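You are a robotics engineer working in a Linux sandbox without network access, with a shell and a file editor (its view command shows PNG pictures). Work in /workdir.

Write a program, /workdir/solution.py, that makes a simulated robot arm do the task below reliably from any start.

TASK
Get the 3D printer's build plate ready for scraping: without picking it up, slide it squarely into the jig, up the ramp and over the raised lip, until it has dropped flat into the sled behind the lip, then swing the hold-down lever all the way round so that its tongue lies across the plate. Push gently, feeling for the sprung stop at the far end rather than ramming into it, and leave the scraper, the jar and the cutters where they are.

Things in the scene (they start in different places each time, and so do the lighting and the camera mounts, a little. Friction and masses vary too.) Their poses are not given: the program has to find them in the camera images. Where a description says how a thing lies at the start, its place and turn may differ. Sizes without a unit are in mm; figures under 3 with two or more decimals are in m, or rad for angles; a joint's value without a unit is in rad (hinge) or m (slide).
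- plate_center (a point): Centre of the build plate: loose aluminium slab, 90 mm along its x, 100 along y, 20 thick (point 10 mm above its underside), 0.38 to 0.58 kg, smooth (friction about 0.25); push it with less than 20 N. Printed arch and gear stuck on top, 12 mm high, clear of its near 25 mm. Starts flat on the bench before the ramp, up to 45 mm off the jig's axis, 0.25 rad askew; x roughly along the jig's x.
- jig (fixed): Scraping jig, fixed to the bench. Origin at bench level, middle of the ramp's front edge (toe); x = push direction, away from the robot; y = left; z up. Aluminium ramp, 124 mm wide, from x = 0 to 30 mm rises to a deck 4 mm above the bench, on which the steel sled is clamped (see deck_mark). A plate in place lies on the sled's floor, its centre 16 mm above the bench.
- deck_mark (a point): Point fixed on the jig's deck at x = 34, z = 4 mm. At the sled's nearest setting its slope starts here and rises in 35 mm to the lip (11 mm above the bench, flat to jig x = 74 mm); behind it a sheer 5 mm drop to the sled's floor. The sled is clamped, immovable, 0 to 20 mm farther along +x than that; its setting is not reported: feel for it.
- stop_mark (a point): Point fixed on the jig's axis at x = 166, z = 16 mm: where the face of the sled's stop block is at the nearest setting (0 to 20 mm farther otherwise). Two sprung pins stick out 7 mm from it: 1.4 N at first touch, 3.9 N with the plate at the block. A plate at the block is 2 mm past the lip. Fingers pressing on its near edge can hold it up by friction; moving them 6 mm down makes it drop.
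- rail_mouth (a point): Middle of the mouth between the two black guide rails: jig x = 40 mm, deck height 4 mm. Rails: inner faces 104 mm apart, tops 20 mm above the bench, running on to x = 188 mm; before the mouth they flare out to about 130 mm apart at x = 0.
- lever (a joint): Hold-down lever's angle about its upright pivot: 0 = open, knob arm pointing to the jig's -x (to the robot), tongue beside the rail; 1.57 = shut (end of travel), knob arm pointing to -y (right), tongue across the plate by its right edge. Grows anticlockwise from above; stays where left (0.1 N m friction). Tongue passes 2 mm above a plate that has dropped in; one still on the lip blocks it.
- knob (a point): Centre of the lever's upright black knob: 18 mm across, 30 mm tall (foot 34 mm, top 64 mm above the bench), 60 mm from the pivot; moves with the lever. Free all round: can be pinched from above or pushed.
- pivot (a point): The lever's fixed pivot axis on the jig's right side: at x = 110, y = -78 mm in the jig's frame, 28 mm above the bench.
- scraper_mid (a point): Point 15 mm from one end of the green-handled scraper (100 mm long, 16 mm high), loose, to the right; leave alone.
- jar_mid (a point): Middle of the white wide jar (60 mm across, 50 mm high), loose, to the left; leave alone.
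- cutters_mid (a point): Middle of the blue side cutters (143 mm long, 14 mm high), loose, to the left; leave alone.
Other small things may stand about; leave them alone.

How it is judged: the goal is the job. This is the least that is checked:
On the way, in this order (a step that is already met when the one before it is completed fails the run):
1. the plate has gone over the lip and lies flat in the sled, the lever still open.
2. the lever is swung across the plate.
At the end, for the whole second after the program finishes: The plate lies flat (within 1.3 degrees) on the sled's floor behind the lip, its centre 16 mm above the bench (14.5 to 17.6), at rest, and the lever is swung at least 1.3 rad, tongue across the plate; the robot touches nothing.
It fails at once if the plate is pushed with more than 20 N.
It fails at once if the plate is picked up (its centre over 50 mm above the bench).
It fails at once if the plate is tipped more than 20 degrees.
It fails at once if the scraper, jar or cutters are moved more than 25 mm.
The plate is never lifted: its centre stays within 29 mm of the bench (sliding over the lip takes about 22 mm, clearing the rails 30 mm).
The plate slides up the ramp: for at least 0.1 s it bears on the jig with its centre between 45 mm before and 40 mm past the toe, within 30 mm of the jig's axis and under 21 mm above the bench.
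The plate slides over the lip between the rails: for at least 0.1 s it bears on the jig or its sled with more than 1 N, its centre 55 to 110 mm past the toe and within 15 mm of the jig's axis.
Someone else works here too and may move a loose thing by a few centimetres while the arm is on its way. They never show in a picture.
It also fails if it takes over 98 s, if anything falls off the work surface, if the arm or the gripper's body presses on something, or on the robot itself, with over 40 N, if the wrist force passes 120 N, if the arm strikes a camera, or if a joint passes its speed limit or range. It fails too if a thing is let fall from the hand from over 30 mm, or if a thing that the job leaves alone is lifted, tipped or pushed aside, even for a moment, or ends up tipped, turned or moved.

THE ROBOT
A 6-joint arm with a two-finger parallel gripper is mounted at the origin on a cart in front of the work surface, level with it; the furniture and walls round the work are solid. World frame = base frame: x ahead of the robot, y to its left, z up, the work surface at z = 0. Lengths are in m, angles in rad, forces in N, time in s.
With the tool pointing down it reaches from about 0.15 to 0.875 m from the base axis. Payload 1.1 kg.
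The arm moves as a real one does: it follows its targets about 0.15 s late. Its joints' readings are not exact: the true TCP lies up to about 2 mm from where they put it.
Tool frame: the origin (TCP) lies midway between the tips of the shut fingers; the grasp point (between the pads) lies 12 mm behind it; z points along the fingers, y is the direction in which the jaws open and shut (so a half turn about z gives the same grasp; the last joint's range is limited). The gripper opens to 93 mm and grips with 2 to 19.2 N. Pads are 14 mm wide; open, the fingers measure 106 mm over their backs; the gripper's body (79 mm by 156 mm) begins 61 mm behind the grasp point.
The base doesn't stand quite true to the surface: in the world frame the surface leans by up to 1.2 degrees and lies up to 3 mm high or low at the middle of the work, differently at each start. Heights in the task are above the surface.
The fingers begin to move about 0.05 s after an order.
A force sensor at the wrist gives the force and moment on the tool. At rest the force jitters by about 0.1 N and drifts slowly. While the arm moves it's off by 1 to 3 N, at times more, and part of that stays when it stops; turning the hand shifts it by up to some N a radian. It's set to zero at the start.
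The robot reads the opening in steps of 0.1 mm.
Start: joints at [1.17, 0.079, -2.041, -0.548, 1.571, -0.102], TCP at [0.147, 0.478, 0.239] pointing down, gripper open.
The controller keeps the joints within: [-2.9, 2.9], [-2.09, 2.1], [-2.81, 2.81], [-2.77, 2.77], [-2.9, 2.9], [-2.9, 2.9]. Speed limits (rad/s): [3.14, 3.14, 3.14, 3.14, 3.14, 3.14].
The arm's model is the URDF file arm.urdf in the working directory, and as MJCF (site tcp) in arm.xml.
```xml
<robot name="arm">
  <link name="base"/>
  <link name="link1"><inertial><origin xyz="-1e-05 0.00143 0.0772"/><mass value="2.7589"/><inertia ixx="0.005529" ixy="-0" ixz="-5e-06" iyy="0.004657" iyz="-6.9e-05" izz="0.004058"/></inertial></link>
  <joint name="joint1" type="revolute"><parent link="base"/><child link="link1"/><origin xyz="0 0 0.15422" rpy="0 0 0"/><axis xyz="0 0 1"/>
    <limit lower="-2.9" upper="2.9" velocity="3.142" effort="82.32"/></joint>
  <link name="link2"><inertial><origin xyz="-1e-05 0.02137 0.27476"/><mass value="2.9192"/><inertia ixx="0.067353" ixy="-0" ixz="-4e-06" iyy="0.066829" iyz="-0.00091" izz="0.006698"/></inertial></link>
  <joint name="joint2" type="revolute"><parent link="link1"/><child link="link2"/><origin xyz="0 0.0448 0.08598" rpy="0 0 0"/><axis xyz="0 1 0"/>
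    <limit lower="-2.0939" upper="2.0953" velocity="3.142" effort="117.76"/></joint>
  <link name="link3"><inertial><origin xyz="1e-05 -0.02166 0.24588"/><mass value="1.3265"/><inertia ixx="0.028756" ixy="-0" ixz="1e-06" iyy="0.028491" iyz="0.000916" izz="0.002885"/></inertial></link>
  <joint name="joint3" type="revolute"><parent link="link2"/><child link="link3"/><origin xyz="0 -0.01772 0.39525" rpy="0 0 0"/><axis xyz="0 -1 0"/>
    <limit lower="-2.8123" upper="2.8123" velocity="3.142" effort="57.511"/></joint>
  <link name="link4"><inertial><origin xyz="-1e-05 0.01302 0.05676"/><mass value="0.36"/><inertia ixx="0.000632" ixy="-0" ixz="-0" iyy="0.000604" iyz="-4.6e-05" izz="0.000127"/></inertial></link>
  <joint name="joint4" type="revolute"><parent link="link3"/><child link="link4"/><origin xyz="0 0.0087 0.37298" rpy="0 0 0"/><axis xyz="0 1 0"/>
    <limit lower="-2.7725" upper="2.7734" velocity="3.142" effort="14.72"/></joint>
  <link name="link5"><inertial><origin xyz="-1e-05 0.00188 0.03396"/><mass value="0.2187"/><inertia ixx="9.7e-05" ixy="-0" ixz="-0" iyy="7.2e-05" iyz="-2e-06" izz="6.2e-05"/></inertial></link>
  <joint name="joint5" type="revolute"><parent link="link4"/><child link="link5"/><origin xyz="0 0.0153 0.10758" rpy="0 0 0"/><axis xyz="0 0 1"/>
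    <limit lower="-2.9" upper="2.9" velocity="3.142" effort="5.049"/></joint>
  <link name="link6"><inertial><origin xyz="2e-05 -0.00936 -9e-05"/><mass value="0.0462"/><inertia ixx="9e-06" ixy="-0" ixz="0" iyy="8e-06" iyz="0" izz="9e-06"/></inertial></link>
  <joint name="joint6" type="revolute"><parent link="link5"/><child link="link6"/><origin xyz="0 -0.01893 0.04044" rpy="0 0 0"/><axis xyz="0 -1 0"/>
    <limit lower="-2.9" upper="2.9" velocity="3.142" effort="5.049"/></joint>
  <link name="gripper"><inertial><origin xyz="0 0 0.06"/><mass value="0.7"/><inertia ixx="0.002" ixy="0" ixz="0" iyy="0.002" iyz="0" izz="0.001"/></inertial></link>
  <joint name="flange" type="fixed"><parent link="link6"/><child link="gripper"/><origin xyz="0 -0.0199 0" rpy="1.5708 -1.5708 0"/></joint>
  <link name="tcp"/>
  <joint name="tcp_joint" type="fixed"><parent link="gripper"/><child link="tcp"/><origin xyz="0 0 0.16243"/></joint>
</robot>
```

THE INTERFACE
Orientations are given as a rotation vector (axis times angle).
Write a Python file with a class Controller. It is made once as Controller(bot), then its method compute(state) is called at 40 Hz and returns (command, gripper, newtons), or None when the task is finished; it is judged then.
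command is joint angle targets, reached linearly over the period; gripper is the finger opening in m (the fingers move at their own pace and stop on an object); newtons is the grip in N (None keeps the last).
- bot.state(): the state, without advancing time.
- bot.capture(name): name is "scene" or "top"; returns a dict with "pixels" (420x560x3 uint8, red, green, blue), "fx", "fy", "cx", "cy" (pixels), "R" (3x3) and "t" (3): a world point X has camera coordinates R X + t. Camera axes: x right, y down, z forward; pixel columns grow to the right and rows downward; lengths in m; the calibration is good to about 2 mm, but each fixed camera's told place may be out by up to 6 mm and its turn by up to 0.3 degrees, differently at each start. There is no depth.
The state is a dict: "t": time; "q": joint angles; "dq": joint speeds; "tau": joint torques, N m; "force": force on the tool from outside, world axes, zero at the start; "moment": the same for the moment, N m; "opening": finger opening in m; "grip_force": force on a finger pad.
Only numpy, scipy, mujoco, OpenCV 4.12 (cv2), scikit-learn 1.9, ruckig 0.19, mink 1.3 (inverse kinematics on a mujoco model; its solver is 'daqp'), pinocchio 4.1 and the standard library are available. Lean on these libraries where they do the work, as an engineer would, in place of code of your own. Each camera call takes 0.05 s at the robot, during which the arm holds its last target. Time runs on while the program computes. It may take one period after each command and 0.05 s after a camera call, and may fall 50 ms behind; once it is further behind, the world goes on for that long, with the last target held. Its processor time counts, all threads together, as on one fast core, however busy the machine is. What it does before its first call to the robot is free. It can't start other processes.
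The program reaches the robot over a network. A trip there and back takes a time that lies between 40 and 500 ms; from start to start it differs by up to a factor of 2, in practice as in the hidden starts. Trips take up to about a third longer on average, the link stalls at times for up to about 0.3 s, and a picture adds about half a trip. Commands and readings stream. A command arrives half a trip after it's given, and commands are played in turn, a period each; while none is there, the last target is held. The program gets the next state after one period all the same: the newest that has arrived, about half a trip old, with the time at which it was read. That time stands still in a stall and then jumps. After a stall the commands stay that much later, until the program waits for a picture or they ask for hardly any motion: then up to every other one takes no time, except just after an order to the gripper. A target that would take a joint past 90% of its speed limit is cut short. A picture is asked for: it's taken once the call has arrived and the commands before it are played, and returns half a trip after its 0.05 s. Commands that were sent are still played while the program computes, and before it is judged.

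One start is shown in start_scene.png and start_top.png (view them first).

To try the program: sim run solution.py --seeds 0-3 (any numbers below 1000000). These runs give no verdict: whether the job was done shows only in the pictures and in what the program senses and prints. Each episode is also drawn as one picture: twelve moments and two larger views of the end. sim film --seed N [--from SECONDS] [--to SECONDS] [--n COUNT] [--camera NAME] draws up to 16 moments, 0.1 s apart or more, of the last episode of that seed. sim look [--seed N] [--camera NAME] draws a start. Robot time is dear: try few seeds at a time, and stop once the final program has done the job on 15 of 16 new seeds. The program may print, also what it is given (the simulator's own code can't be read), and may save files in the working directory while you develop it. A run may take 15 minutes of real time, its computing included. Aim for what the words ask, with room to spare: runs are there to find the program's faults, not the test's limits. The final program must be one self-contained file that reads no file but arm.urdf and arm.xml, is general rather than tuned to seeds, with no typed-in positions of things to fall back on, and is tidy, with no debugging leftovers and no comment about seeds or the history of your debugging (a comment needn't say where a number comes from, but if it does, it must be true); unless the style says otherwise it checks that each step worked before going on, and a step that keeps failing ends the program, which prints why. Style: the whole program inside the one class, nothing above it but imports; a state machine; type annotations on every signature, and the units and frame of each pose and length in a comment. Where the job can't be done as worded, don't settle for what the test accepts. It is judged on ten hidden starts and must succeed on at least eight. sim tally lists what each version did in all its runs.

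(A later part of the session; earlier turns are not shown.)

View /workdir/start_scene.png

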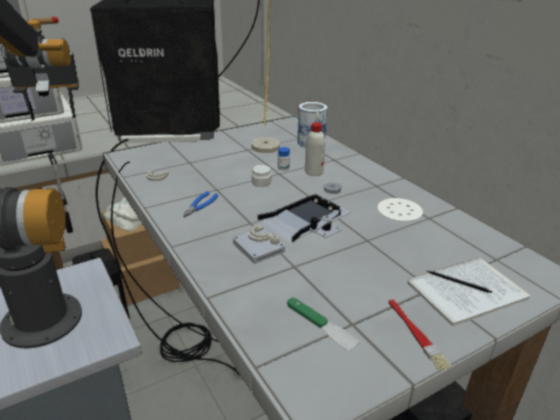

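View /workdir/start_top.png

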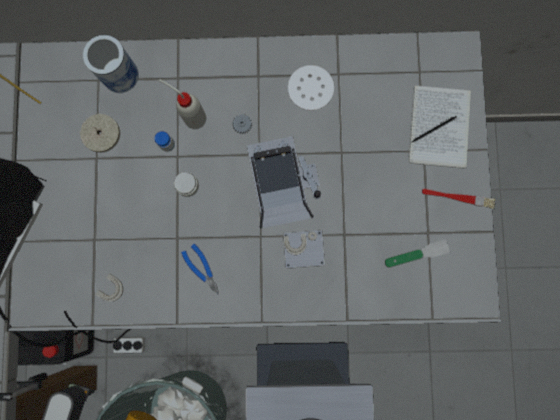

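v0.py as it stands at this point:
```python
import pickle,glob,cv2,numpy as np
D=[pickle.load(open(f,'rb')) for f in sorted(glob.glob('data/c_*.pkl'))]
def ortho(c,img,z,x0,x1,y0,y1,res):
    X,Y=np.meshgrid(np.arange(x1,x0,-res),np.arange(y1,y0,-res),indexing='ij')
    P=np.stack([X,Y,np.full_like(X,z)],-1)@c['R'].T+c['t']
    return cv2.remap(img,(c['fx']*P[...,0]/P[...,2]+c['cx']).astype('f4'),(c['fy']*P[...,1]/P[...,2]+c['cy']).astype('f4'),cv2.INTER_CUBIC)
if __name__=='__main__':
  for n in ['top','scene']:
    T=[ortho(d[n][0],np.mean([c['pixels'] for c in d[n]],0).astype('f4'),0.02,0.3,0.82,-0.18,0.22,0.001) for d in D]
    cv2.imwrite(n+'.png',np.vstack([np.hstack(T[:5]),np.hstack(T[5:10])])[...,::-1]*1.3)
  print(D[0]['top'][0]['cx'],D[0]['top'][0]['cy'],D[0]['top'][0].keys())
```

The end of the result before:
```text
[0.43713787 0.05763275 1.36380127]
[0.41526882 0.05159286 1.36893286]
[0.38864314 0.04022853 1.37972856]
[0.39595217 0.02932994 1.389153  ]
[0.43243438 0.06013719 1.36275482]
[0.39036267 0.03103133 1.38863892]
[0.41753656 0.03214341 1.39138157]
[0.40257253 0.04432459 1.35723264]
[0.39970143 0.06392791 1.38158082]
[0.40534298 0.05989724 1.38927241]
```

```bash
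cd /workdir; sim run exp1.py --seeds 1; cat > p1.py <<'E'
import pickle,numpy as np,cv2
L,P=pickle.load(open('data/exp1.pkl','rb'))
cv2.imwrite('z.png',np.vstack([np.hstack([cv2.resize(p[k]['pixels'][a:a+170,b:b+130],None,fx=3,fy=3,interpolation=cv2.INTER_CUBIC) for p in P]) for k,a,b in[(0,150,230),(1,120,190)]])[...,::-1])
np.set_printoptions(precision=2,suppress=True,linewidth=200)
for r in L[::5]: print('%.2f'%r[0],r[1:4]*1e3,(r[5:8]-r[1:4])*1e3,r[9:12])
E
python p1.py; python -c "import matplotlib"
```

View /workdir/z.png

```text
seed 1: ran (25.32 s)
  peaks (forces smoothed over 0.04 s; joint_speed as a share of its limit): {'wrist_N': 24.57, 'joint_speed': 0.42}
  printed:
    [0.1470848  0.4776835  0.23826558 1.27200413]
seed 1 drawn, picture: /workdir/pics/film_11_1.png
1 run
0.00 [147.09 477.67 238.26] [-0.    0.01  0.  ] [0. 0. 0.]
0.09 [147.95 475.43 237.71] [-0.86  2.25  0.67] [ 0.04 -0.02 -0.03]
0.22 [151.9  465.12 235.16] [-4.75 12.69  3.59] [-0.01  0.16 -0.11]
0.34 [159.43 445.43 230.28] [-11.14  29.27   7.76] [-0.24  0.46  0.38]
0.47 [170.56 416.38 223.09] [-17.65  45.95  11.42] [-0.07  1.02  0.43]
0.58 [184.42 380.18 214.13] [-24.72  64.89  16.13] [-0.17  1.68  0.45]
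0.72 [198.78 342.68 204.84] [-27.11  72.03  18.03] [-0.2   0.19 -0.98]
0.82 [213.14 305.18 195.56] [-29.65  79.35  20.01] [-1.02 -0.21 -0.25]
0.97 [227.5  267.68 186.27] [-27.73  74.97  19.11] [-0.45 -0.11 -0.19]
1.09 [241.86 230.18 176.99] [-27.65  75.08  19.19] [-2.4   0.03  0.09]
1.22 [256.22 192.68 167.7 ] [-27.58  75.14  19.21] [-1.85 -0.3  -0.18]
1.35 [270.58 155.18 158.42] [-26.53  72.73  18.62] [-2.23 -0.46  0.41]
1.47 [284.94 117.68 149.14] [-27.4   75.32  19.27] [-2.01  0.25 -0.78]
1.60 [299.25  80.31 139.88] [-26.71  73.66  19.28] [-3.2   0.32 -0.98]
1.72 [312.11  46.73 131.57] [-27.79  77.01  20.64] [-3.72 -0.4  -0.2 ]
1.84 [321.58  21.99 125.45] [-23.49  66.27  18.06] [-3.19  0.09  1.53]
1.97 [327.46   6.64 121.64] [-17.2   47.97  13.16] [-3.52  0.5   0.33]
2.09 [329.8    0.52 120.13] [-10.95  27.74   7.29] [-3.3  -0.29 -0.38]
2.22 [330.  -0. 120.] [-4.94 10.93  3.03] [-3.32 -0.27 -0.51]
2.34 [330.  -0. 120.] [-1.72  2.76  0.94] [-3.98  0.11 -0.01]
2.47 [330.  -0. 120.] [-0.56  0.75  0.41] [-4.09  0.07 -0.06]
2.60 [330.  -0. 120.] [-0.18  0.43  0.29] [-4.18  0.28 -0.15]
2.72 [330.  -0. 120.] [-0.07  0.3   0.18] [-4.13  0.29 -0.06]
3.17 [330.2   -0.12 119.72] [-0.21  0.14  0.29] [-4.21  0.33 -0.05]
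3.31 [333.75  -2.25 114.75] [-3.72  2.24  5.24] [-4.27  0.44 -0.11]
3.44 [343.73  -8.24 100.77] [-12.6    7.71  18.34] [-4.29  0.22  0.64]
3.57 [357.97 -16.78  80.84] [-21.68  13.45  32.42] [-4.78  0.19 -0.17]
3.69 [371.08 -24.65  62.49] [-24.38  15.22  36.84] [-4.71 -0.04 -0.26]
3.79 [378.41 -29.05  52.22] [-21.31  13.25  31.89] [-3.46  0.23  0.14]
3.93 [379.99 -30.    50.01] [-9.87  5.92 13.62] [-4.49  0.06 -1.4 ]
4.06 [380. -30.  50.] [-3.39  1.7   3.03] [-3.57  0.22 -0.36]
4.18 [380. -30.  50.] [-0.92  0.35  0.32] [-4.02  0.01 -0.04]
4.30 [380. -30.  50.] [-0.04  0.11  0.44] [-4.13  0.2   0.04]
4.44 [380. -30.  50.] [0.15 0.06 0.45] [-4.23  0.11 -0.02]
4.57 [380.   -30.    49.99] [0.11 0.07 0.29] [-4.18  0.19 -0.1 ]
4.99 [380.   -30.    47.82] [ 0.01 -0.05  2.2 ] [-4.28  0.05  0.05]
5.12 [380.   -30.    41.84] [ 0.13 -0.07  7.95] [-4.13  0.15  0.31]
5.25 [380.   -30.    35.59] [ 0.47 -0.15 11.14] [-4.14  0.41 -0.19]
5.37 [380.   -30.    29.34] [ 0.42 -0.14 11.96] [-4.14 -0.02  0.15]
5.49 [380.   -30.    23.09] [ 0.25 -0.1  12.07] [-3.9   0.11  0.02]
5.62 [380.   -30.    16.95] [ 0.04 -0.05 12.13] [-4.28  0.35  0.05]
5.74 [380.   -30.    14.06] [-0.42  0.04  8.68] [-4.26  0.35  0.08]
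5.87 [380. -30.  14.] [-0.42  0.04  3.02] [-3.95  0.05 -0.08]
6.00 [380. -30.  14.] [-0.39  0.04  0.27] [-4.53 -0.09  0.09]
6.12 [380. -30.  14.] [-0.04 -0.04  0.15] [-4.13  0.19  0.07]
6.24 [380. -30.  14.] [ 0.09 -0.06  0.2 ] [-4.22  0.1   0.09]
6.38 [380. -30.  14.] [ 0.08 -0.06  0.14] [-4.38  0.22  0.09]
6.81 [380.   -30.    13.48] [ 0.   -0.05  0.53] [-4.14  0.24  0.04]
6.94 [380.   -30.    12.73] [ 0.02 -0.05  1.2 ] [-4.13  0.27  0.13]
7.07 [380.   -30.    11.98] [ 0.03 -0.05  1.42] [-3.98  0.    0.08]
7.18 [380.   -30.    11.23] [-0.01 -0.04  1.47] [-4.31  0.05 -0.05]
7.30 [380.   -30.    10.48] [-0.02 -0.05  1.51] [-4.23 -0.12 -0.04]
7.43 [380.   -30.     9.73] [-0.01 -0.04  1.47] [-4.1   0.04  0.25]
7.56 [380.   -30.     8.98] [-0.01 -0.04  1.48] [-4.25 -0.02  0.12]
7.68 [380.   -30.     8.23] [-0.   -0.05  1.48] [-4.04 -0.17  0.24]
7.81 [380.   -30.     7.48] [-0.   -0.05  1.48] [-3.98  0.15  0.3 ]
7.94 [380.   -30.     6.73] [ 0.   -0.04  1.44] [-3.91 -0.07  0.32]
8.06 [380.   -30.     5.98] [-0.   -0.05  1.49] [-4.15  0.23  0.31]
8.18 [380.   -30.     5.23] [-0.   -0.05  1.54] [-3.95  0.13  0.34]
8.30 [380.   -30.     4.48] [-0.   -0.04  1.54] [-4.16  0.13  0.37]
8.43 [380.   -30.     3.73] [ 0.01 -0.05  1.49] [-4.05  0.18  0.11]
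8.56 [380.   -30.     2.98] [ 0.   -0.05  1.49] [-4.16  0.05  0.13]
8.68 [380.   -30.     2.23] [-0.   -0.04  1.53] [-4.2   0.05  0.09]
8.81 [380.   -30.     1.48] [-0.   -0.04  1.48] [-4.02  0.19  0.18]
8.93 [380.   -30.     0.73] [ 0.   -0.04  1.54] [-4.33  0.13  0.14]
9.07 [380.   -30.     0.58] [ 0.12 -0.06  1.31] [-12.65   1.36  14.56]
9.18 [380.   -30.     0.58] [ 0.14 -0.07  1.24] [-15.21   1.58  20.74]
9.31 [380.   -30.     0.58] [ 0.14 -0.07  1.23] [-15.72   1.74  21.57]
9.43 [380.   -30.     0.58] [ 0.15 -0.07  1.23] [-15.72   1.75  21.63]
9.55 [380.   -30.     0.58] [ 0.14 -0.06  1.23] [-15.74   1.74  21.64]
9.68 [380.   -30.     0.58] [ 0.15 -0.07  1.23] [-15.84   1.74  21.64]
9.81 [380.   -30.     0.58] [ 0.15 -0.07  1.23] [-15.79   1.69  21.69]
9.93 [380.   -30.     0.58] [ 0.15 -0.07  1.23] [-15.71   1.82  21.71]
10.05 [380.   -30.     1.22] [ 0.15 -0.07  0.6 ] [-15.85   1.8   21.74]
10.18 [380.   -30.     3.67] [ 0.15 -0.07 -1.85] [-15.81   1.78  21.71]
10.32 [380.   -30.     6.17] [ 0.04 -0.05 -4.2 ] [-6.13  0.1   7.37]
10.44 [380.   -30.     8.67] [-0.23  0.   -5.65] [-4.03  0.08  0.32]
10.56 [380. -30.  10.] [ 0.44 -0.14 -4.26] [-4.07 -0.08 -0.34]
10.68 [380. -30.  10.] [ 0.67 -0.19 -1.44] [-4.16 -0.17  0.05]
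10.82 [380. -30.  10.] [ 0.46 -0.14 -0.11] [-3.98  0.15 -0.01]
10.94 [380. -30.  10.] [ 0.16 -0.08 -0.05] [-3.87  0.14  0.07]
11.06 [380. -30.  10.] [ 0.05 -0.06 -0.07] [-3.87  0.1  -0.07]
11.18 [380.01 -30.    10.  ] [-0.   -0.05 -0.05] [-3.81  0.09 -0.09]
11.31 [381.59 -30.    10.  ] [-1.58 -0.05 -0.03] [-3.84  0.09 -0.11]
11.44 [384.09 -30.    10.  ] [-4.24  0.05 -0.14] [-3.87 -0.2  -0.11]
11.56 [386.59 -30.    10.  ] [-5.67  0.2  -0.11] [-4.1   0.02 -0.02]
11.68 [389.09 -30.    10.  ] [-5.07  0.05  0.45] [-4.31 -0.29 -0.2 ]
11.81 [391.59 -30.    10.  ] [-4.74 -0.03  0.67] [-4.22  0.09 -0.09]
11.93 [394.09 -30.    10.  ] [-4.86 -0.01  0.37] [-3.95 -0.11  0.19]
12.06 [396.59 -30.    10.  ] [-4.92 -0.    0.16] [-4.03  0.06  0.13]
12.17 [399.09 -30.    10.  ] [-5.28  0.    0.07] [-4.08  0.19 -0.18]
12.31 [401.59 -30.    10.  ] [-4.96  0.    0.02] [-4.03  0.1   0.14]
12.43 [404.09 -30.    10.  ] [-4.97  0.    0.  ] [-4.19 -0.19  0.28]
12.57 [406.59 -30.    10.  ] [-4.8  0.   0. ] [-4.06  0.16  0.34]
12.68 [409.09 -30.    10.  ] [-4.96 -0.   -0.01] [-4.24  0.16  0.36]
12.81 [411.59 -30.    10.  ] [-4.97 -0.   -0.01] [-4.23  0.2  -0.02]
12.93 [414.09 -30.    10.  ] [-5.13  0.   -0.01] [-3.82  0.07  0.23]
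13.06 [416.59 -30.    10.  ] [-4.96  0.   -0.  ] [-4.2   0.11  0.09]
13.18 [419.09 -30.    10.  ] [-4.96 -0.   -0.01] [-4.18  0.2   0.16]
13.31 [421.59 -30.    10.  ] [-4.97 -0.   -0.01] [-3.85  0.34  0.03]
13.43 [424.09 -30.    10.  ] [-4.97  0.   -0.01] [-4.16  0.1   0.1 ]
13.56 [426.59 -30.    10.  ] [-4.97  0.   -0.01] [-4.06  0.04  0.21]
13.68 [429.09 -30.    10.  ] [-4.97  0.   -0.01] [-3.91 -0.02 -0.11]
13.81 [431.59 -30.    10.  ] [-5.44  0.12 -0.24] [-5.09  0.3   0.05]
13.94 [434.09 -30.    10.  ] [-5.22  0.14 -0.25] [-5.26  0.55 -0.33]
14.07 [436.59 -30.    10.  ] [-5.02  0.08 -0.15] [-5.26  0.32  0.05]
14.18 [439.08 -30.    10.  ] [-5.07  0.05 -0.09] [-4.63  0.35  0.22]
14.31 [440. -30.  10.] [-3.44  0.04 -0.05] [-5.21  0.46 -0.1 ]
14.44 [440. -30.  10.] [-1.    0.02 -0.01] [-5.24  0.6  -0.52]
14.57 [440. -30.  10.] [-0.22  0.03 -0.02] [-5.35  0.59 -0.18]
14.68 [440. -30.  10.] [-0.1   0.03 -0.02] [-5.21  0.67 -0.19]
14.81 [440. -30.  10.] [-0.06  0.03 -0.02] [-5.15  0.6  -0.31]
14.93 [440.06 -30.    10.  ] [-0.09  0.03 -0.01] [-5.24  0.72 -0.21]
15.07 [440.31 -30.    10.  ] [-0.33  0.02 -0.01] [-5.18  0.68 -0.23]
15.19 [440.56 -30.    10.  ] [-0.46 -0.   -0.01] [-5.27  0.6  -0.26]
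15.31 [440.81 -30.    10.  ] [-0.48 -0.04  0.01] [-5.2   0.72 -0.35]
15.43 [441.06 -30.    10.  ] [-0.48 -0.04  0.01] [-5.14  0.43 -0.08]
15.53 [441.31 -30.    10.  ] [-0.53 -0.01  0.  ] [-5.11  0.48 -0.33]
15.68 [441.56 -30.    10.  ] [-0.51  0.01  0.  ] [-5.23  0.58 -0.34]
15.80 [441.81 -30.    10.  ] [-0.54  0.02 -0.  ] [-5.18  0.58 -0.41]
15.93 [442.06 -30.    10.  ] [-0.5   0.01 -0.  ] [-5.36  0.61 -0.26]
16.06 [442.31 -30.    10.  ] [-0.5  -0.01 -0.01] [-5.36  0.36 -0.37]
16.18 [442.56 -30.    10.  ] [-0.5  -0.01 -0.  ] [-5.37  0.56 -0.22]
16.32 [442.81 -30.    10.  ] [-0.49 -0.01 -0.01] [-5.26  0.64 -0.2 ]
16.43 [443.06 -30.    10.  ] [-0.5  -0.02 -0.  ] [-5.29  0.45 -0.18]
16.57 [443.31 -30.    10.  ] [-0.48 -0.02 -0.  ] [-5.39  0.46 -0.26]
16.68 [443.56 -30.    10.  ] [-0.5  -0.02  0.  ] [-5.31  0.51 -0.13]
16.81 [443.81 -30.    10.  ] [-0.49 -0.01  0.  ] [-5.38  0.55 -0.15]
16.93 [444.06 -30.    10.  ] [-0.5  -0.02  0.  ] [-5.24  0.47 -0.17]
17.06 [444.31 -30.    10.  ] [-0.5  -0.01 -0.  ] [-5.37  0.4  -0.07]
17.18 [444.56 -30.    10.  ] [-0.55 -0.03 -0.01] [-5.45  0.48 -0.06]
17.31 [444.81 -30.    10.  ] [-0.54 -0.06 -0.02] [-5.43  0.28 -0.14]
17.44 [445. -30.  10.] [-0.46 -0.08 -0.02] [-5.45  0.13 -0.1 ]
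17.52 [445. -30.  10.] [-0.3  -0.07 -0.02] [-5.32  0.08 -0.21]
17.68 [445. -30.  10.] [-0.06 -0.07 -0.01] [-5.51  0.08 -0.32]
17.80 [445. -30.  10.] [-0.03 -0.06 -0.01] [-5.49  0.06 -0.38]
17.93 [445. -30.  10.] [-0.02 -0.06 -0.02] [-5.37  0.14 -0.38]
18.05 [444.92 -30.    10.08] [ 0.07 -0.06 -0.09] [-5.33 -0.01 -0.35]
18.18 [441.44 -30.    13.24] [ 3.55 -0.06 -3.25] [-5.37 -0.04 -0.32]
18.30 [430.83 -30.    22.88] [ 14.14  -0.05 -12.86] [-4.6   0.07 -0.56]
18.43 [418.33 -30.    34.24] [ 22.25   0.61 -20.39] [-3.62  0.07 -0.27]
18.56 [405.83 -30.    45.61] [ 24.65   0.68 -22.34] [-4.17 -0.16 -0.03]
18.68 [394.64 -30.    55.79] [ 24.97   0.58 -22.  ] [-3.71 -0.51 -0.04]
18.81 [390.2  -30.    59.82] [ 16.41   0.52 -13.94] [-4.05  0.06  0.12]
18.93 [390.02 -30.02  60.  ] [ 7.24  0.49 -5.02] [-4.22  0.11  0.42]
19.06 [390.91 -30.91  60.  ] [ 1.27  1.24 -0.44] [-4.24 -0.07 -0.1 ]
19.18 [394.01 -34.01  60.  ] [-3.27  4.09 -0.19] [-4.31 -0.06  0.02]
19.30 [399.5 -39.5  60. ] [-9.04  8.65 -0.41] [-4.05  0.03 -0.5 ]
19.42 [406.81 -46.81  60.  ] [-13.49  13.15   0.23] [-3.89  0.08  0.13]
19.56 [414.45 -54.45  60.  ] [-15.11  14.82   0.33] [-3.4  -0.28 -0.27]
19.68 [422.09 -62.09  60.  ] [-15.71  15.46   0.34] [-4.07 -0.87  0.13]
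19.81 [429.73 -69.73  60.  ] [-15.85  15.57   0.32] [-1.75 -1.23 -0.05]
19.93 [437.36 -77.36  60.  ] [-15.88  15.59   0.32] [-2.19 -0.83 -0.26]
20.06 [445. -85.  60.] [-15.89  15.6    0.32] [-2.63 -0.2   0.33]
20.18 [452.64 -92.64  60.  ] [-15.89  15.61   0.32] [-1.12 -0.17  0.54]
20.31 [ 460.02 -100.02   60.  ] [-15.64  15.36   0.31] [-0.59 -0.25 -0.44]
20.43 [ 465.67 -105.67   60.  ] [-13.67  13.39   0.32] [ 0.49  0.66 -0.73]
20.56 [ 468.95 -108.95   60.  ] [-9.83  9.53  0.3 ] [0.26 0.12 0.  ]
20.68 [ 469.97 -109.97   60.  ] [-5.4   5.04  0.27] [0.21 0.34 0.44]
20.81 [ 470. -110.   60.] [-2.21  1.8   0.24] [0.59 0.49 0.01]
20.93 [ 470. -110.   60.] [-0.87  0.55  0.22] [ 0.79  0.73 -0.05]
21.07 [ 470. -110.   60.] [-0.35  0.24  0.14] [0.77 0.88 0.13]
21.18 [ 470. -110.   60.] [-0.18  0.15  0.07] [ 0.85  0.75 -0.11]
21.32 [ 470. -110.   60.] [-0.09  0.09  0.02] [0.76 0.79 0.11]
21.75 [ 470.   -109.33   60.  ] [-0.01 -0.65 -0.01] [0.85 0.9  0.11]
21.88 [ 470.   -102.69   60.  ] [-0.01 -7.3  -0.01] [0.88 0.94 0.06]
22.00 [470.   -86.75  60.  ] [  0.21 -22.32   0.  ] [ 0.68  0.44 -0.13]
22.13 [470.   -63.33  60.  ] [  0.12 -36.75  -0.78] [ 1.06  0.53 -0.42]
22.26 [470.   -38.33  60.  ] [  0.08 -44.1   -0.7 ] [1.59 0.92 0.23]
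22.37 [470.   -13.33  60.  ] [  0.21 -50.15  -0.52] [0.3  0.6  0.06]
22.50 [470.    11.67  60.  ] [  0.28 -49.51  -0.48] [0.2  0.33 0.38]
22.62 [470.    36.39  60.  ] [  0.29 -49.37  -0.46] [0.59 0.56 0.4 ]
22.75 [470.    56.42  60.  ] [  0.13 -44.42  -0.45] [ 1.33  0.4  -0.05]
22.88 [470.    67.35  60.  ] [ -0.49 -31.25  -0.13] [0.83 1.14 0.25]
23.00 [470.    69.98  60.  ] [ -0.39 -14.72   0.46] [0.93 1.47 0.55]
23.12 [470.  70.  60.] [-0.28 -4.11  0.33] [ 0.63  1.06 -0.51]
23.25 [470.  70.  60.] [-0.17 -0.9   0.13] [0.9  0.81 0.06]
23.38 [470.  70.  60.] [-0.05 -0.46  0.05] [0.93 0.77 0.17]
23.50 [470.  70.  60.] [-0.01 -0.36  0.02] [0.78 0.78 0.08]
23.62 [470.  70.  60.] [ 0.   -0.22  0.  ] [0.93 0.71 0.16]
Traceback (most recent call last):
  File "<string>", line 1, in <module>
    import matplotlib
ModuleNotFoundError: No module named 'matplotlib'
```

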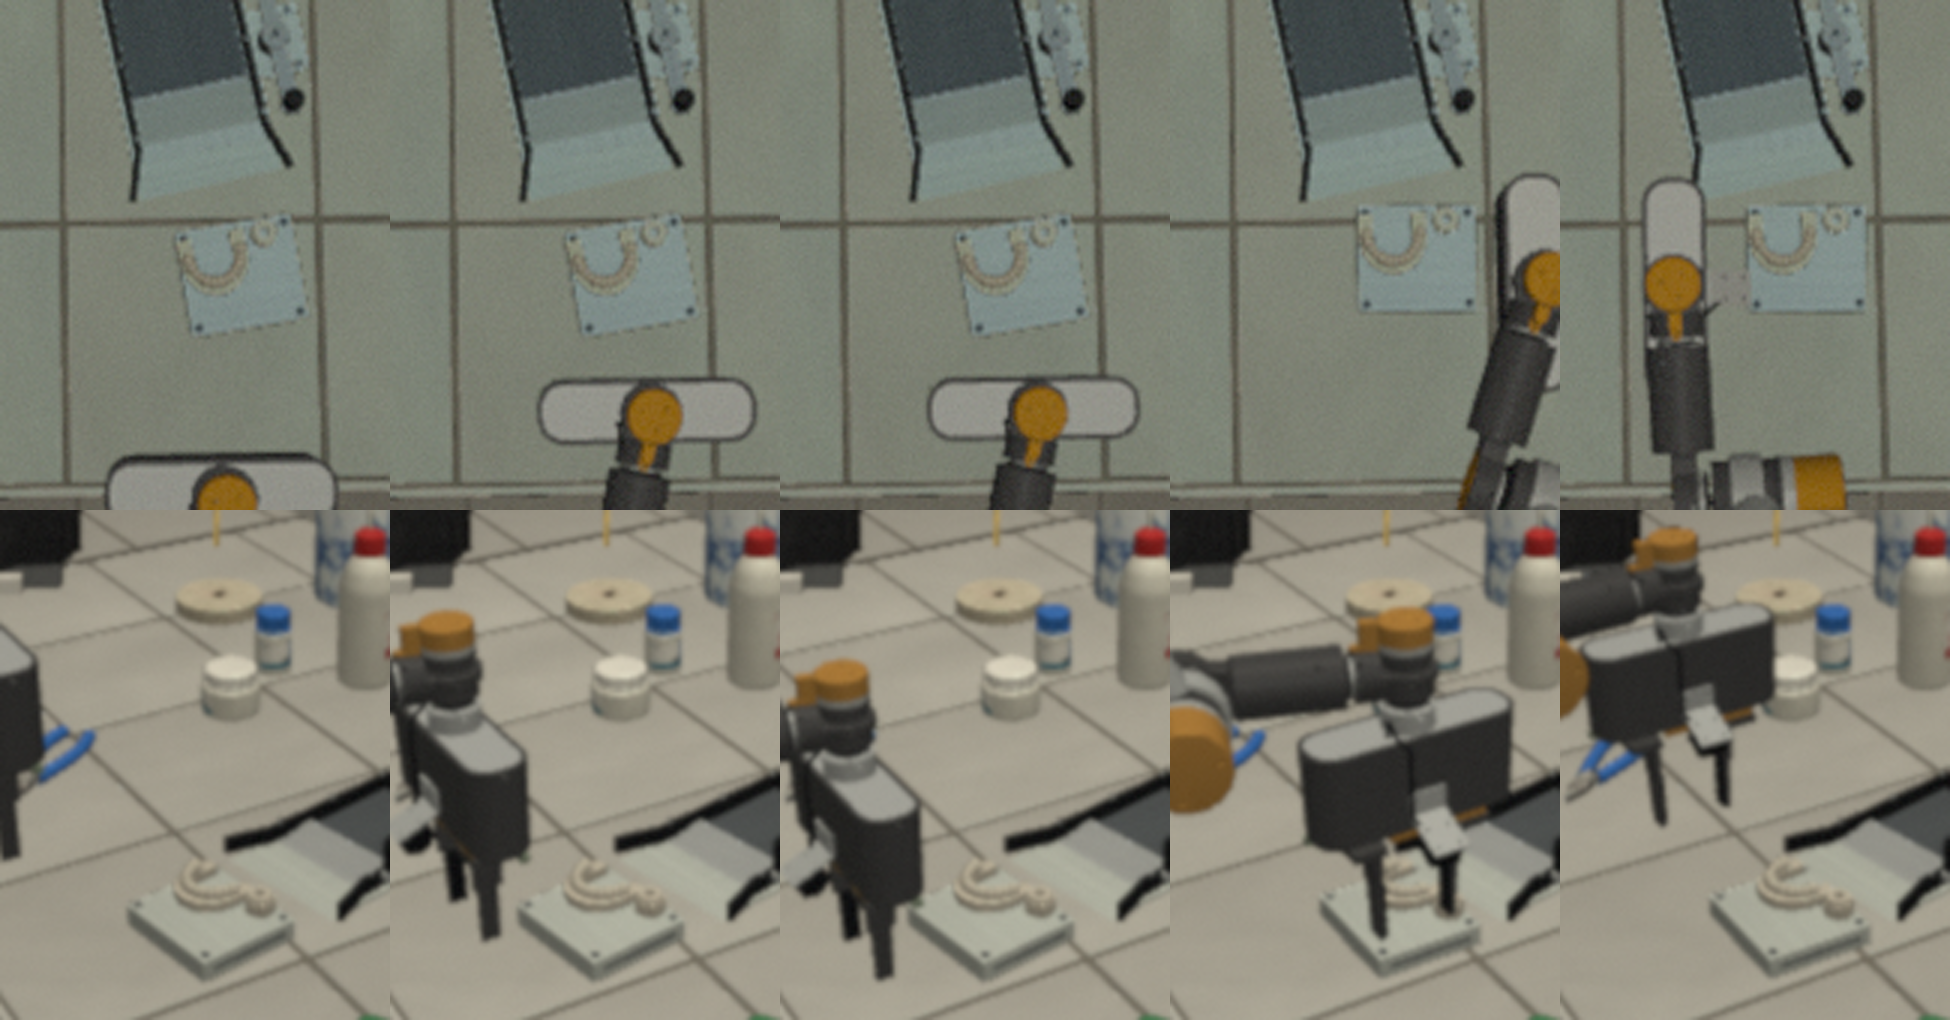

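```bash
cd /workdir; cat > src/vision.py <<'E'
    # ---------------------------------------------------------------- vision
    # Vision works in the "seen" frame: the world frame as the top camera's told pose has it.
    # A planar pose is (x m, y m, yaw rad); heights are in m above the bench.

    @staticmethod
    def place(pose: np.ndarray, points: Any) -> np.ndarray:
        """Points (..., 3) given in the frame at the planar pose, in that frame's parent."""
        c, s = np.cos(pose[2]), np.sin(pose[2])
        turn = np.array([[c, s, 0.0], [-s, c, 0.0], [0.0, 0.0, 1.0]])
        return np.asarray(points, float) @ turn + [pose[0], pose[1], 0.0]

    @staticmethod
    def relative(frame: np.ndarray, pose: np.ndarray) -> np.ndarray:
        """A planar pose in the frame at another planar pose with the same parent."""
        c, s = np.cos(frame[2]), np.sin(frame[2])
        dx, dy, yaw = pose - frame
        return np.array([c * dx + s * dy, c * dy - s * dx, yaw])

    @staticmethod
    def grid(xs: np.ndarray, ys: np.ndarray, z: float) -> np.ndarray:
        """Points (len(xs), len(ys), 3) of a level grid, m."""
        return np.stack(np.broadcast_arrays(xs[:, None], ys[None, :], z), axis=-1)

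    @staticmethod
    def ring(x: float, y: float, z: float, radius: float, angles: np.ndarray) -> np.ndarray:
        """Points of a level circle (m) at the given angles (rad from +x)."""
        return np.stack(np.broadcast_arrays(x + radius * np.cos(angles), y + radius * np.sin(angles), z), axis=-1)

    def photograph(self, count: int) -> dict:
        """The mean of some top pictures, with the layers that the finders use."""
        shots = [self.bot.capture("top") for _ in range(count)]
        view = dict(shots[0])
        rgb = np.mean([shot["pixels"] for shot in shots], axis=0).astype(np.float32)
        grey = rgb.mean(axis=2)
        level = float(np.median(grey[grey.shape[0] // 4:-grey.shape[0] // 4]))
        view["grey"] = grey / level
        view["warm"] = cv2.GaussianBlur((rgb[..., 0] - rgb[..., 2]) / level, (0, 0), 0.7)
        # Dark spots: the lesser principal curvature of the brightness, which is nil along grout lines.
        xx, xy, yy = (ndimage.gaussian_filter(view["grey"], 1.1, order) for order in ((0, 2), (1, 1), (2, 0)))
        view["spot"] = (xx + yy) / 2 - np.hypot((xx - yy) / 2, xy)
        return view

    @staticmethod
    def sample(view: dict, layer: str, points: np.ndarray) -> np.ndarray:
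        """A layer's values at points (..., 3) of the seen frame."""
        cam = points @ view["R"].T + view["t"]
        column = view["fx"] * cam[..., 0] / cam[..., 2] + view["cx"]
        row = view["fy"] * cam[..., 1] / cam[..., 2] + view["cy"]
        return ndimage.map_coordinates(view[layer], [row, column], order=1, mode="nearest")

    @staticmethod
    def polish(score: Callable[[np.ndarray], float], guess: np.ndarray, steps: list) -> np.ndarray:
        """The parameters near the guess with the highest score."""
        simplex = np.vstack([np.zeros(len(steps)), np.eye(len(steps))])
        best = optimize.minimize(lambda u: -score(guess + u * steps), simplex[0], method="Nelder-Mead",
                                 options={"initial_simplex": simplex, "xatol": 0.02, "fatol": 1e-4})
        return guess + best.x * steps

    def find_jig(self, view: dict) -> Optional[np.ndarray]:
        """The jig's planar pose in the seen frame, from its black rails and dark floor."""
        cell, reach = 0.003, 0.875  # m
        xs, ys = np.arange(0.15, reach + 0.15, cell), np.arange(-0.6, 0.6, cell)
        dark = np.clip(0.85 - self.sample(view, "grey", self.grid(xs, ys, self.RAIL_TOP)), 0.0, 0.5)
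        span = np.arange(-42, 43) * cell
        middle = 0.09  # m, jig x of the template's centre
        match, pose = -1.0, np.zeros(3)
        for yaw in np.arange(-0.7, 0.71, 0.05):
            x, y, _ = np.moveaxis(self.place(np.array([middle, 0.0, 0.0]), self.place(
                np.array([0.0, 0.0, -yaw]), self.grid(span, span, 0.0))), -1, 0)
            rails = (np.abs(np.abs(y) - np.interp(x, *self.RAIL_LINE)) < 0.0035) & (x > 0.0)
            floor = (np.abs(y) < 0.05) & (x > self.LIP_NEAREST + self.SLED_TRAVEL / 2)
            template = ((rails | floor) & (x < self.RAIL_END)).astype(np.float32)
            fit = cv2.matchTemplate(dark, template, cv2.TM_CCOEFF_NORMED)
            i, j = np.unravel_index(fit.argmax(), fit.shape)
            if fit[i, j] > match:
                centre = np.array([xs[i + len(span) // 2], ys[j + len(span) // 2], yaw])
                match, pose = fit[i, j], np.append(self.place(centre, [-middle, 0.0, 0.0])[:2], yaw)
        if match < 0.65:
            return None

        along = np.arange(0.002, self.RAIL_END, 0.002)
        line = np.array([[x, side * np.interp(x, *self.RAIL_LINE), 0.014] for x in along for side in (-1, 1)])
        pose = self.polish(lambda p: -self.sample(view, "grey", self.place(p, line)).mean(), pose, [0.002, 0.002, 0.02])
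        # The rails' four ends fix the place along the axis better than their lines do.
        ends = np.array([[x, side * np.interp(x, *self.RAIL_LINE), 0.017] for x in (0.0, self.RAIL_END) for side in (-1, 1)])
        outward = np.array([[-0.002, 0.0, 0.0]] * 2 + [[0.002, 0.0, 0.0]] * 2)
        shifts = np.arange(-0.005, 0.005, 0.0001)
        slid = ends + shifts[:, None, None] * [1.0, 0.0, 0.0]
        contrast = (self.sample(view, "grey", self.place(pose, slid + outward))
                    - self.sample(view, "grey", self.place(pose, slid - outward))).mean(axis=1)
        return np.append(self.place(pose, [shifts[contrast.argmax()], 0.0, 0.0])[:2], pose[2])

    def find_lip(self, view: dict, jig: np.ndarray) -> float:
        """Jig x (m) of the lip's far edge, where the bright slope meets the dark floor."""
        xs = self.LIP_NEAREST + np.arange(-0.008, self.SLED_TRAVEL + 0.008, 0.0002)
        strip = self.grid(xs, np.linspace(-0.04, 0.04, 40), self.LIP_TOP)
        shade = self.sample(view, "grey", self.place(jig, strip)).mean(axis=1)
        return float(xs[ndimage.gaussian_filter1d(shade, 7, order=1, mode="nearest").argmin()])

    def find_lever(self, view: dict, jig: np.ndarray) -> Optional[float]:
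        """The lever's angle (rad), from the black knob."""
        angles = np.arange(-0.3, 1.9, 0.005)
        knobs = self.ring(*self.PIVOT, 0.052, self.KNOB_ARM, angles + np.pi)[:, None]
        turn = np.linspace(0.0, 2 * np.pi, 16, endpoint=False)
        inner, outer = (self.sample(view, "grey", self.place(jig, knobs + self.ring(0.0, 0.0, 0.0, radius, turn))).mean(axis=1)
                        for radius in (0.007, 0.012))
        contrast = outer - inner
        return float(angles[contrast.argmax()]) if contrast.max() > 0.25 else None

    def find_plate(self, view: dict, jig: np.ndarray) -> Optional[np.ndarray]:
        """The plate's planar pose in the jig's frame, from its four corner holes and the cream arch."""
        top = self.PLATE_SIZE[2]
        holes = np.array([[x, y, top] for x in (-0.038, 0.038) for y in (-0.043, 0.043)])  # m, plate frame
        bend = np.linspace(0.5 * np.pi, 1.5 * np.pi, 7)
        arch = self.ring(0.0225, 0.020, top, 0.023, bend)
        bare = np.vstack([self.ring(0.0225, 0.020, top, 0.008, bend), self.ring(0.0225, 0.020, top, 0.039, bend[3:])])

        cell, margin = 0.0015, 46  # m; cells
        xs, ys = np.arange(-0.23, 0.24, cell), np.arange(-0.19, 0.19, cell)
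        ground = self.place(jig, self.grid(xs, ys, top))
        spot = np.clip(self.sample(view, "spot", ground) / 0.02, 0.0, 1.0)
        warm = self.sample(view, "warm", ground)

        def mean_at(layer: np.ndarray, points: np.ndarray, yaw: float) -> np.ndarray:
            cells = margin + np.rint(self.place(np.array([0.0, 0.0, yaw]), points)[:, :2] / cell).astype(int)
            rows, columns = np.array(layer.shape) - 2 * margin
            return sum(layer[i:i + rows, j:j + columns] for i, j in cells) / len(cells)

        match, pose = -1.0, np.zeros(3)
        for yaw in np.arange(-0.8, 0.81, 0.025):
            cream = np.clip((mean_at(warm, arch, yaw) - mean_at(warm, bare, yaw)) / 0.15, 0.0, 1.0)
            fit = 0.7 * mean_at(spot, holes, yaw) + 0.3 * cream
            i, j = np.unravel_index(fit.argmax(), fit.shape)
            if fit[i, j] > match:
                match, pose = fit[i, j], np.array([xs[i + margin], ys[j + margin], yaw])
        self.dbg = match
        if match < 0.62:
            return None
        return self.polish(lambda p: self.sample(view, "spot", self.place(jig, self.place(p, holes))).mean() / 0.02,
                           pose, [0.001, 0.001, 0.015])

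    def find_cap(self, view: dict, tool: np.ndarray) -> Optional[np.ndarray]:
        """Where the wrist's orange cap really is less where it is seen (x, y in m), for a tool pose in the world."""
        away = np.arctan2(tool[1], tool[0]) + np.linspace(-2.4, 2.4, 48)  # leaves out the cap's tab, on the base's side
        inner, outer = (self.ring(tool[0], tool[1], tool[2] + self.CAP_HEIGHT, self.CAP_RADIUS + step, away)
                        for step in (-0.002, 0.002))

        def contrast(shift: np.ndarray) -> np.ndarray:
            return (self.sample(view, "warm", inner - shift) - self.sample(view, "warm", outer - shift)).mean(axis=-1)

        span = np.arange(-0.02, 0.0201, 0.002)
        shifts = self.grid(span, span, 0.0).reshape(-1, 3)
        shift = self.polish(lambda s: float(contrast(np.append(s, 0.0))),
                            shifts[contrast(shifts[:, None]).argmax(), :2], [0.001, 0.001])
        self.dbg = contrast(np.append(shift, 0.0))
        return shift if contrast(np.append(shift, 0.0)) > 0.2 else None
E
cat > src/const.py <<'E'
    PLATE_SIZE = (0.090, 0.100, 0.020)
    RAIL_LINE = ((0.0, 0.040), (0.0675, 0.0545))
    RAIL_END = 0.188
    RAIL_TOP = 0.020
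    LIP_NEAREST = 0.074
    LIP_TOP=0.011
    SLED_TRAVEL = 0.020
    PIVOT=(0.110,-0.078)
    KNOB_ARM=0.06
    CAP_HEIGHT=0.24
    CAP_RADIUS=0.02
E
cat src/base.py src/const.py src/vision.py > vis.py; cat > t1.py <<'E'
from v0 import *
from vis import Controller
import time
np.set_printoptions(precision=1,suppress=True)
class B:
    def __init__(s,l): s.l=list(l)
    def capture(s,n): return s.l.pop(0)
C=Controller.__new__(Controller)
def view(l): C.bot=B(l); return C.photograph(len(l))
for d in D:
  for l in (d['top'],d['top'][:1]):
    t=time.process_time();v=view(l);j=C.find_jig(v);t1=time.process_time();p=C.find_plate(v,j);t2=time.process_time()
    print(j*1e3,'lip %.1f'%(1e3*C.find_lip(v,j)),'lev %.2f'%C.find_lever(v,j),p*1e3,'%.2f'%C.dbg,'t %.2f %.2f'%(t1-t,t2-t1))
L,P=pickle.load(open('data/exp1.pkl','rb'))
j=C.find_jig(view(D[0]['top']))
for p in P:
    v=view([p[0]]);q=C.find_plate(v,j);print(q*1e3,C.dbg,C.place(j,C.place(q,[-.045,0,0]))*1e3)
for h in (.22,.23,.24,.25,.26):
  for r in (.018,.019,.02,.021):
    C.CAP_HEIGHT=h;C.CAP_RADIUS=r
    print(h,r,[(str(C.find_cap(view([p[0]]),p[2])*1e3),'%.2f'%C.dbg) for p in P])
# triangulate cap
T=[]
for p in P[1:]:
    c=p[1]; X=p[2][:3]+np.array([[0,0,h] for h in(.22,.23,.24,.25)]);Q=X@c['R'].T+c['t'];u=c['fx']*Q[:,0]/Q[:,2]+c['cx'];w=c['fy']*Q[:,1]/Q[:,2]+c['cy']
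    a,b=int(u[0])-25,int(w[0])-25;im=cv2.resize(c['pixels'][b:b+50,a:a+50],None,fx=8,fy=8,interpolation=cv2.INTER_CUBIC)
    for x,y in zip(u,w): cv2.circle(im,(int((x-a+.5)*8),int((y-b+.5)*8)),2,(0,0,255),-1)
    T.append(im)
F=[cv2.resize(d['top'][0]['pixels'][60:360,60:460],(320,240),interpolation=cv2.INTER_AREA) for d in D]
cv2.imwrite('z.png',np.vstack([np.hstack(T),np.hstack(F[:5]),np.hstack(F[5:])])[...,::-1])
E
python t1.py
```

View /workdir/z.png

```text
[555.6  -3.3 195.8] lip 85.8 lev 0.01 [-79.4  -8.2 -39.9] 1.00 t 0.13 0.04
[555.6  -3.3 195.8] lip 86.0 lev 0.01 [-79.3  -8.2 -39.9] 1.00 t 0.12 0.04
[ 491.8   66.2 -217.6] lip 85.4 lev 0.30 [-74.6  37.  120.9] 0.95 t 0.11 0.04
[ 491.8   66.2 -217.7] lip 85.4 lev 0.30 [-74.6  37.  121.5] 0.95 t 0.11 0.04
[546.   69.1  36.8] lip 89.6 lev 0.04 [ -83.7   -6.4 -162. ] 1.00 t 0.11 0.04
[546.   69.1  36.6] lip 89.6 lev 0.04 [ -83.7   -6.4 -161.9] 1.00 t 0.10 0.04
[ 558.1   63.6 -179.2] lip 80.4 lev 0.20 [ -76.8   21.4 -223.5] 1.00 t 0.11 0.04
[ 558.1   63.6 -179.4] lip 80.6 lev 0.20 [ -76.8   21.4 -223.3] 1.00 t 0.11 0.04
[ 516.5   51.2 -188.4] lip 92.4 lev 0.16 [ -75.3  -11.  -168.2] 1.00 t 0.11 0.04
[ 516.4   51.2 -188. ] lip 92.4 lev 0.15 [ -75.2  -11.  -168.6] 1.00 t 0.11 0.04
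[516.7 171.8 -96.1] lip 75.8 lev 0.31 [ -83.8  -10.  -239.5] 1.00 t 0.11 0.04
[516.7 171.8 -95.5] lip 75.8 lev 0.31 [ -83.8   -9.9 -240. ] 1.00 t 0.11 0.04
[476.2 107.8 -51. ] lip 88.6 lev 0.04 [-71.6  12.4 -82.6] 1.00 t 0.11 0.04
[476.3 107.8 -51.6] lip 88.4 lev 0.04 [-71.7  12.3 -82.2] 1.00 t 0.11 0.04
[ 502.    55.4 -117.1] lip 90.6 lev 0.15 [-81.   32.9 160. ] 1.00 t 0.12 0.04
[ 502.    55.4 -117.3] lip 90.8 lev 0.15 [-81.   32.8 160.1] 1.00 t 0.12 0.04
[536.5  69.3 125.3] lip 77.6 lev 0.14 [-73.  -10.2 -62.7] 1.00 t 0.12 0.04
[536.5  69.3 125.4] lip 77.6 lev 0.14 [-72.9 -10.2 -62.8] 1.00 t 0.12 0.04
[515.5  39.5 120.7] lip 75.8 lev 0.13 [-75.   37.7 203.5] 0.96 t 0.12 0.04
[515.4  39.5 120.8] lip 75.8 lev 0.13 [-75.   37.7 203.3] 0.96 t 0.13 0.04
[-79.4  -8.2 -39.9] 1.0 [434.9 -33.7   0. ]
[-79.4  -8.2 -39.9] 1.0 [434.9 -33.7   0. ]
[-79.3  -8.1 -39.9] 1.0 [434.9 -33.6   0. ]
[ -66.2  -15.6 -203.7] 1.0 [448.8 -31.    0. ]
[ -65.9  -16.  -212.3] 1.0 [449.1 -31.    0. ]
0.22 0.018 [('[ 5.  -5.9]', '0.64'), ('[ 4.5 -5.9]', '0.61'), ('[ 4.5 -6. ]', '0.60'), ('[ 3.7 -4.9]', '0.60'), ('[ 3.4 -6.9]', '0.63')]
0.22 0.019 [('[ 5.8 -6. ]', '0.63'), ('[ 5.1 -6. ]', '0.60'), ('[ 5.2 -6.3]', '0.58'), ('[ 4.4 -5.1]', '0.59'), ('[ 4.  -6.7]', '0.62')]
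0.22 0.02 [('[ 6.5 -5.8]', '0.54'), ('[ 5.9 -6.2]', '0.51'), ('[ 6.1 -6.2]', '0.51'), ('[ 5.  -5.3]', '0.52'), ('[ 4.9 -6.6]', '0.53')]
0.22 0.021 [('[ 7.8 -5.9]', '0.42'), ('[ 7.2 -6.3]', '0.40'), ('[ 7.3 -6.3]', '0.41'), ('[ 6.4 -5.3]', '0.42'), ('[ 6.2 -6.9]', '0.41')]
0.23 0.018 [('[ 4.  -6.3]', '0.65'), ('[ 4.1 -6.7]', '0.62'), ('[ 4.1 -6.8]', '0.61'), ('[ 4.1 -6.4]', '0.61'), ('[ 3.8 -6.8]', '0.64')]
0.23 0.019 [('[ 4.8 -6.5]', '0.63'), ('[ 4.7 -6.9]', '0.59'), ('[ 4.8 -7. ]', '0.58'), ('[ 4.6 -6.6]', '0.59'), ('[ 4.4 -6.5]', '0.61')]
0.23 0.02 [('[ 5.6 -6.4]', '0.52'), ('[ 5.5 -6.9]', '0.50'), ('[ 5.7 -6.8]', '0.49'), ('[ 5.5 -6.7]', '0.51'), ('[ 5.4 -6.4]', '0.51')]
0.23 0.021 [('[ 6.9 -6.1]', '0.40'), ('[ 7.  -6.7]', '0.39'), ('[ 7.  -6.9]', '0.39'), ('[ 6.9 -6.7]', '0.40'), ('[ 6.9 -6.8]', '0.40')]
0.24 0.018 [('[ 3.1 -6.9]', '0.66'), ('[ 3.6 -7.4]', '0.62'), ('[ 3.7 -7.6]', '0.61'), ('[ 4.5 -7.9]', '0.62'), ('[ 4.1 -6.6]', '0.65')]
0.24 0.019 [('[ 3.8 -7. ]', '0.62'), ('[ 4.2 -7.7]', '0.58'), ('[ 4.4 -7.8]', '0.57'), ('[ 5.  -8.2]', '0.58'), ('[ 4.8 -6.3]', '0.60')]
0.24 0.02 [('[ 4.7 -7.1]', '0.50'), ('[ 5.1 -7.7]', '0.48'), ('[ 5.4 -7.6]', '0.48'), ('[ 5.9 -8.2]', '0.49'), ('[ 5.8 -6.4]', '0.49')]
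0.24 0.021 [('[ 5.9 -8.1]', '0.38'), ('[ 6.8 -7.3]', '0.37'), ('[ 6.8 -7.5]', '0.38'), ('[ 7.4 -8.1]', '0.39'), ('[ 7.4 -6.8]', '0.38')]
0.25 0.018 [('[ 2.1 -7.4]', '0.66'), ('[ 3.1 -8.2]', '0.62'), ('[ 3.2 -8.4]', '0.61'), ('[ 4.9 -9.5]', '0.62'), ('[ 4.5 -6.4]', '0.65')]
0.25 0.019 [('[ 2.9 -7.5]', '0.60'), ('[ 3.7 -8.4]', '0.57'), ('[ 4.  -8.5]', '0.56'), ('[ 5.4 -9.8]', '0.57'), ('[ 5.2 -6. ]', '0.59')]
0.25 0.02 [('[ 3.8 -7.7]', '0.48'), ('[ 4.7 -8.5]', '0.46'), ('[ 5.  -8.3]', '0.46'), ('[ 6.3 -9.7]', '0.47'), ('[ 6.3 -6.1]', '0.47')]
0.25 0.021 [('[ 5.  -5.5]', '0.37'), ('[ 6.6 -7.8]', '0.36'), ('[ 6.5 -8.2]', '0.37'), ('[ 8.1 -9.5]', '0.38'), ('[ 8.1 -6.7]', '0.37')]
0.26 0.018 [('[ 1.1 -7.9]', '0.66'), ('[ 2.7 -8.9]', '0.63'), ('[ 2.8 -9.2]', '0.61'), ('[  5.3 -11. ]', '0.62'), ('[ 4.9 -6.2]', '0.65')]
0.26 0.019 [('[ 1.9 -7.9]', '0.58'), ('[ 3.3 -9.2]', '0.56'), ('[ 3.6 -9.2]', '0.55'), ('[  5.8 -11.4]', '0.56'), ('[ 5.6 -5.9]', '0.58')]
0.26 0.02 [('[ 3.1 -8.1]', '0.45'), ('[ 4.4 -9.3]', '0.44'), ('[ 4.7 -9.3]', '0.45'), ('[  6.9 -11.3]', '0.46'), ('[ 7.  -5.9]', '0.45')]
0.26 0.021 [('[ 4.  -5.5]', '0.35'), ('[ 6.2 -8.4]', '0.35'), ('[ 6.2 -9. ]', '0.36'), ('[  8.6 -10.9]', '0.36'), ('[ 8.6 -6.7]', '0.36')]
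```

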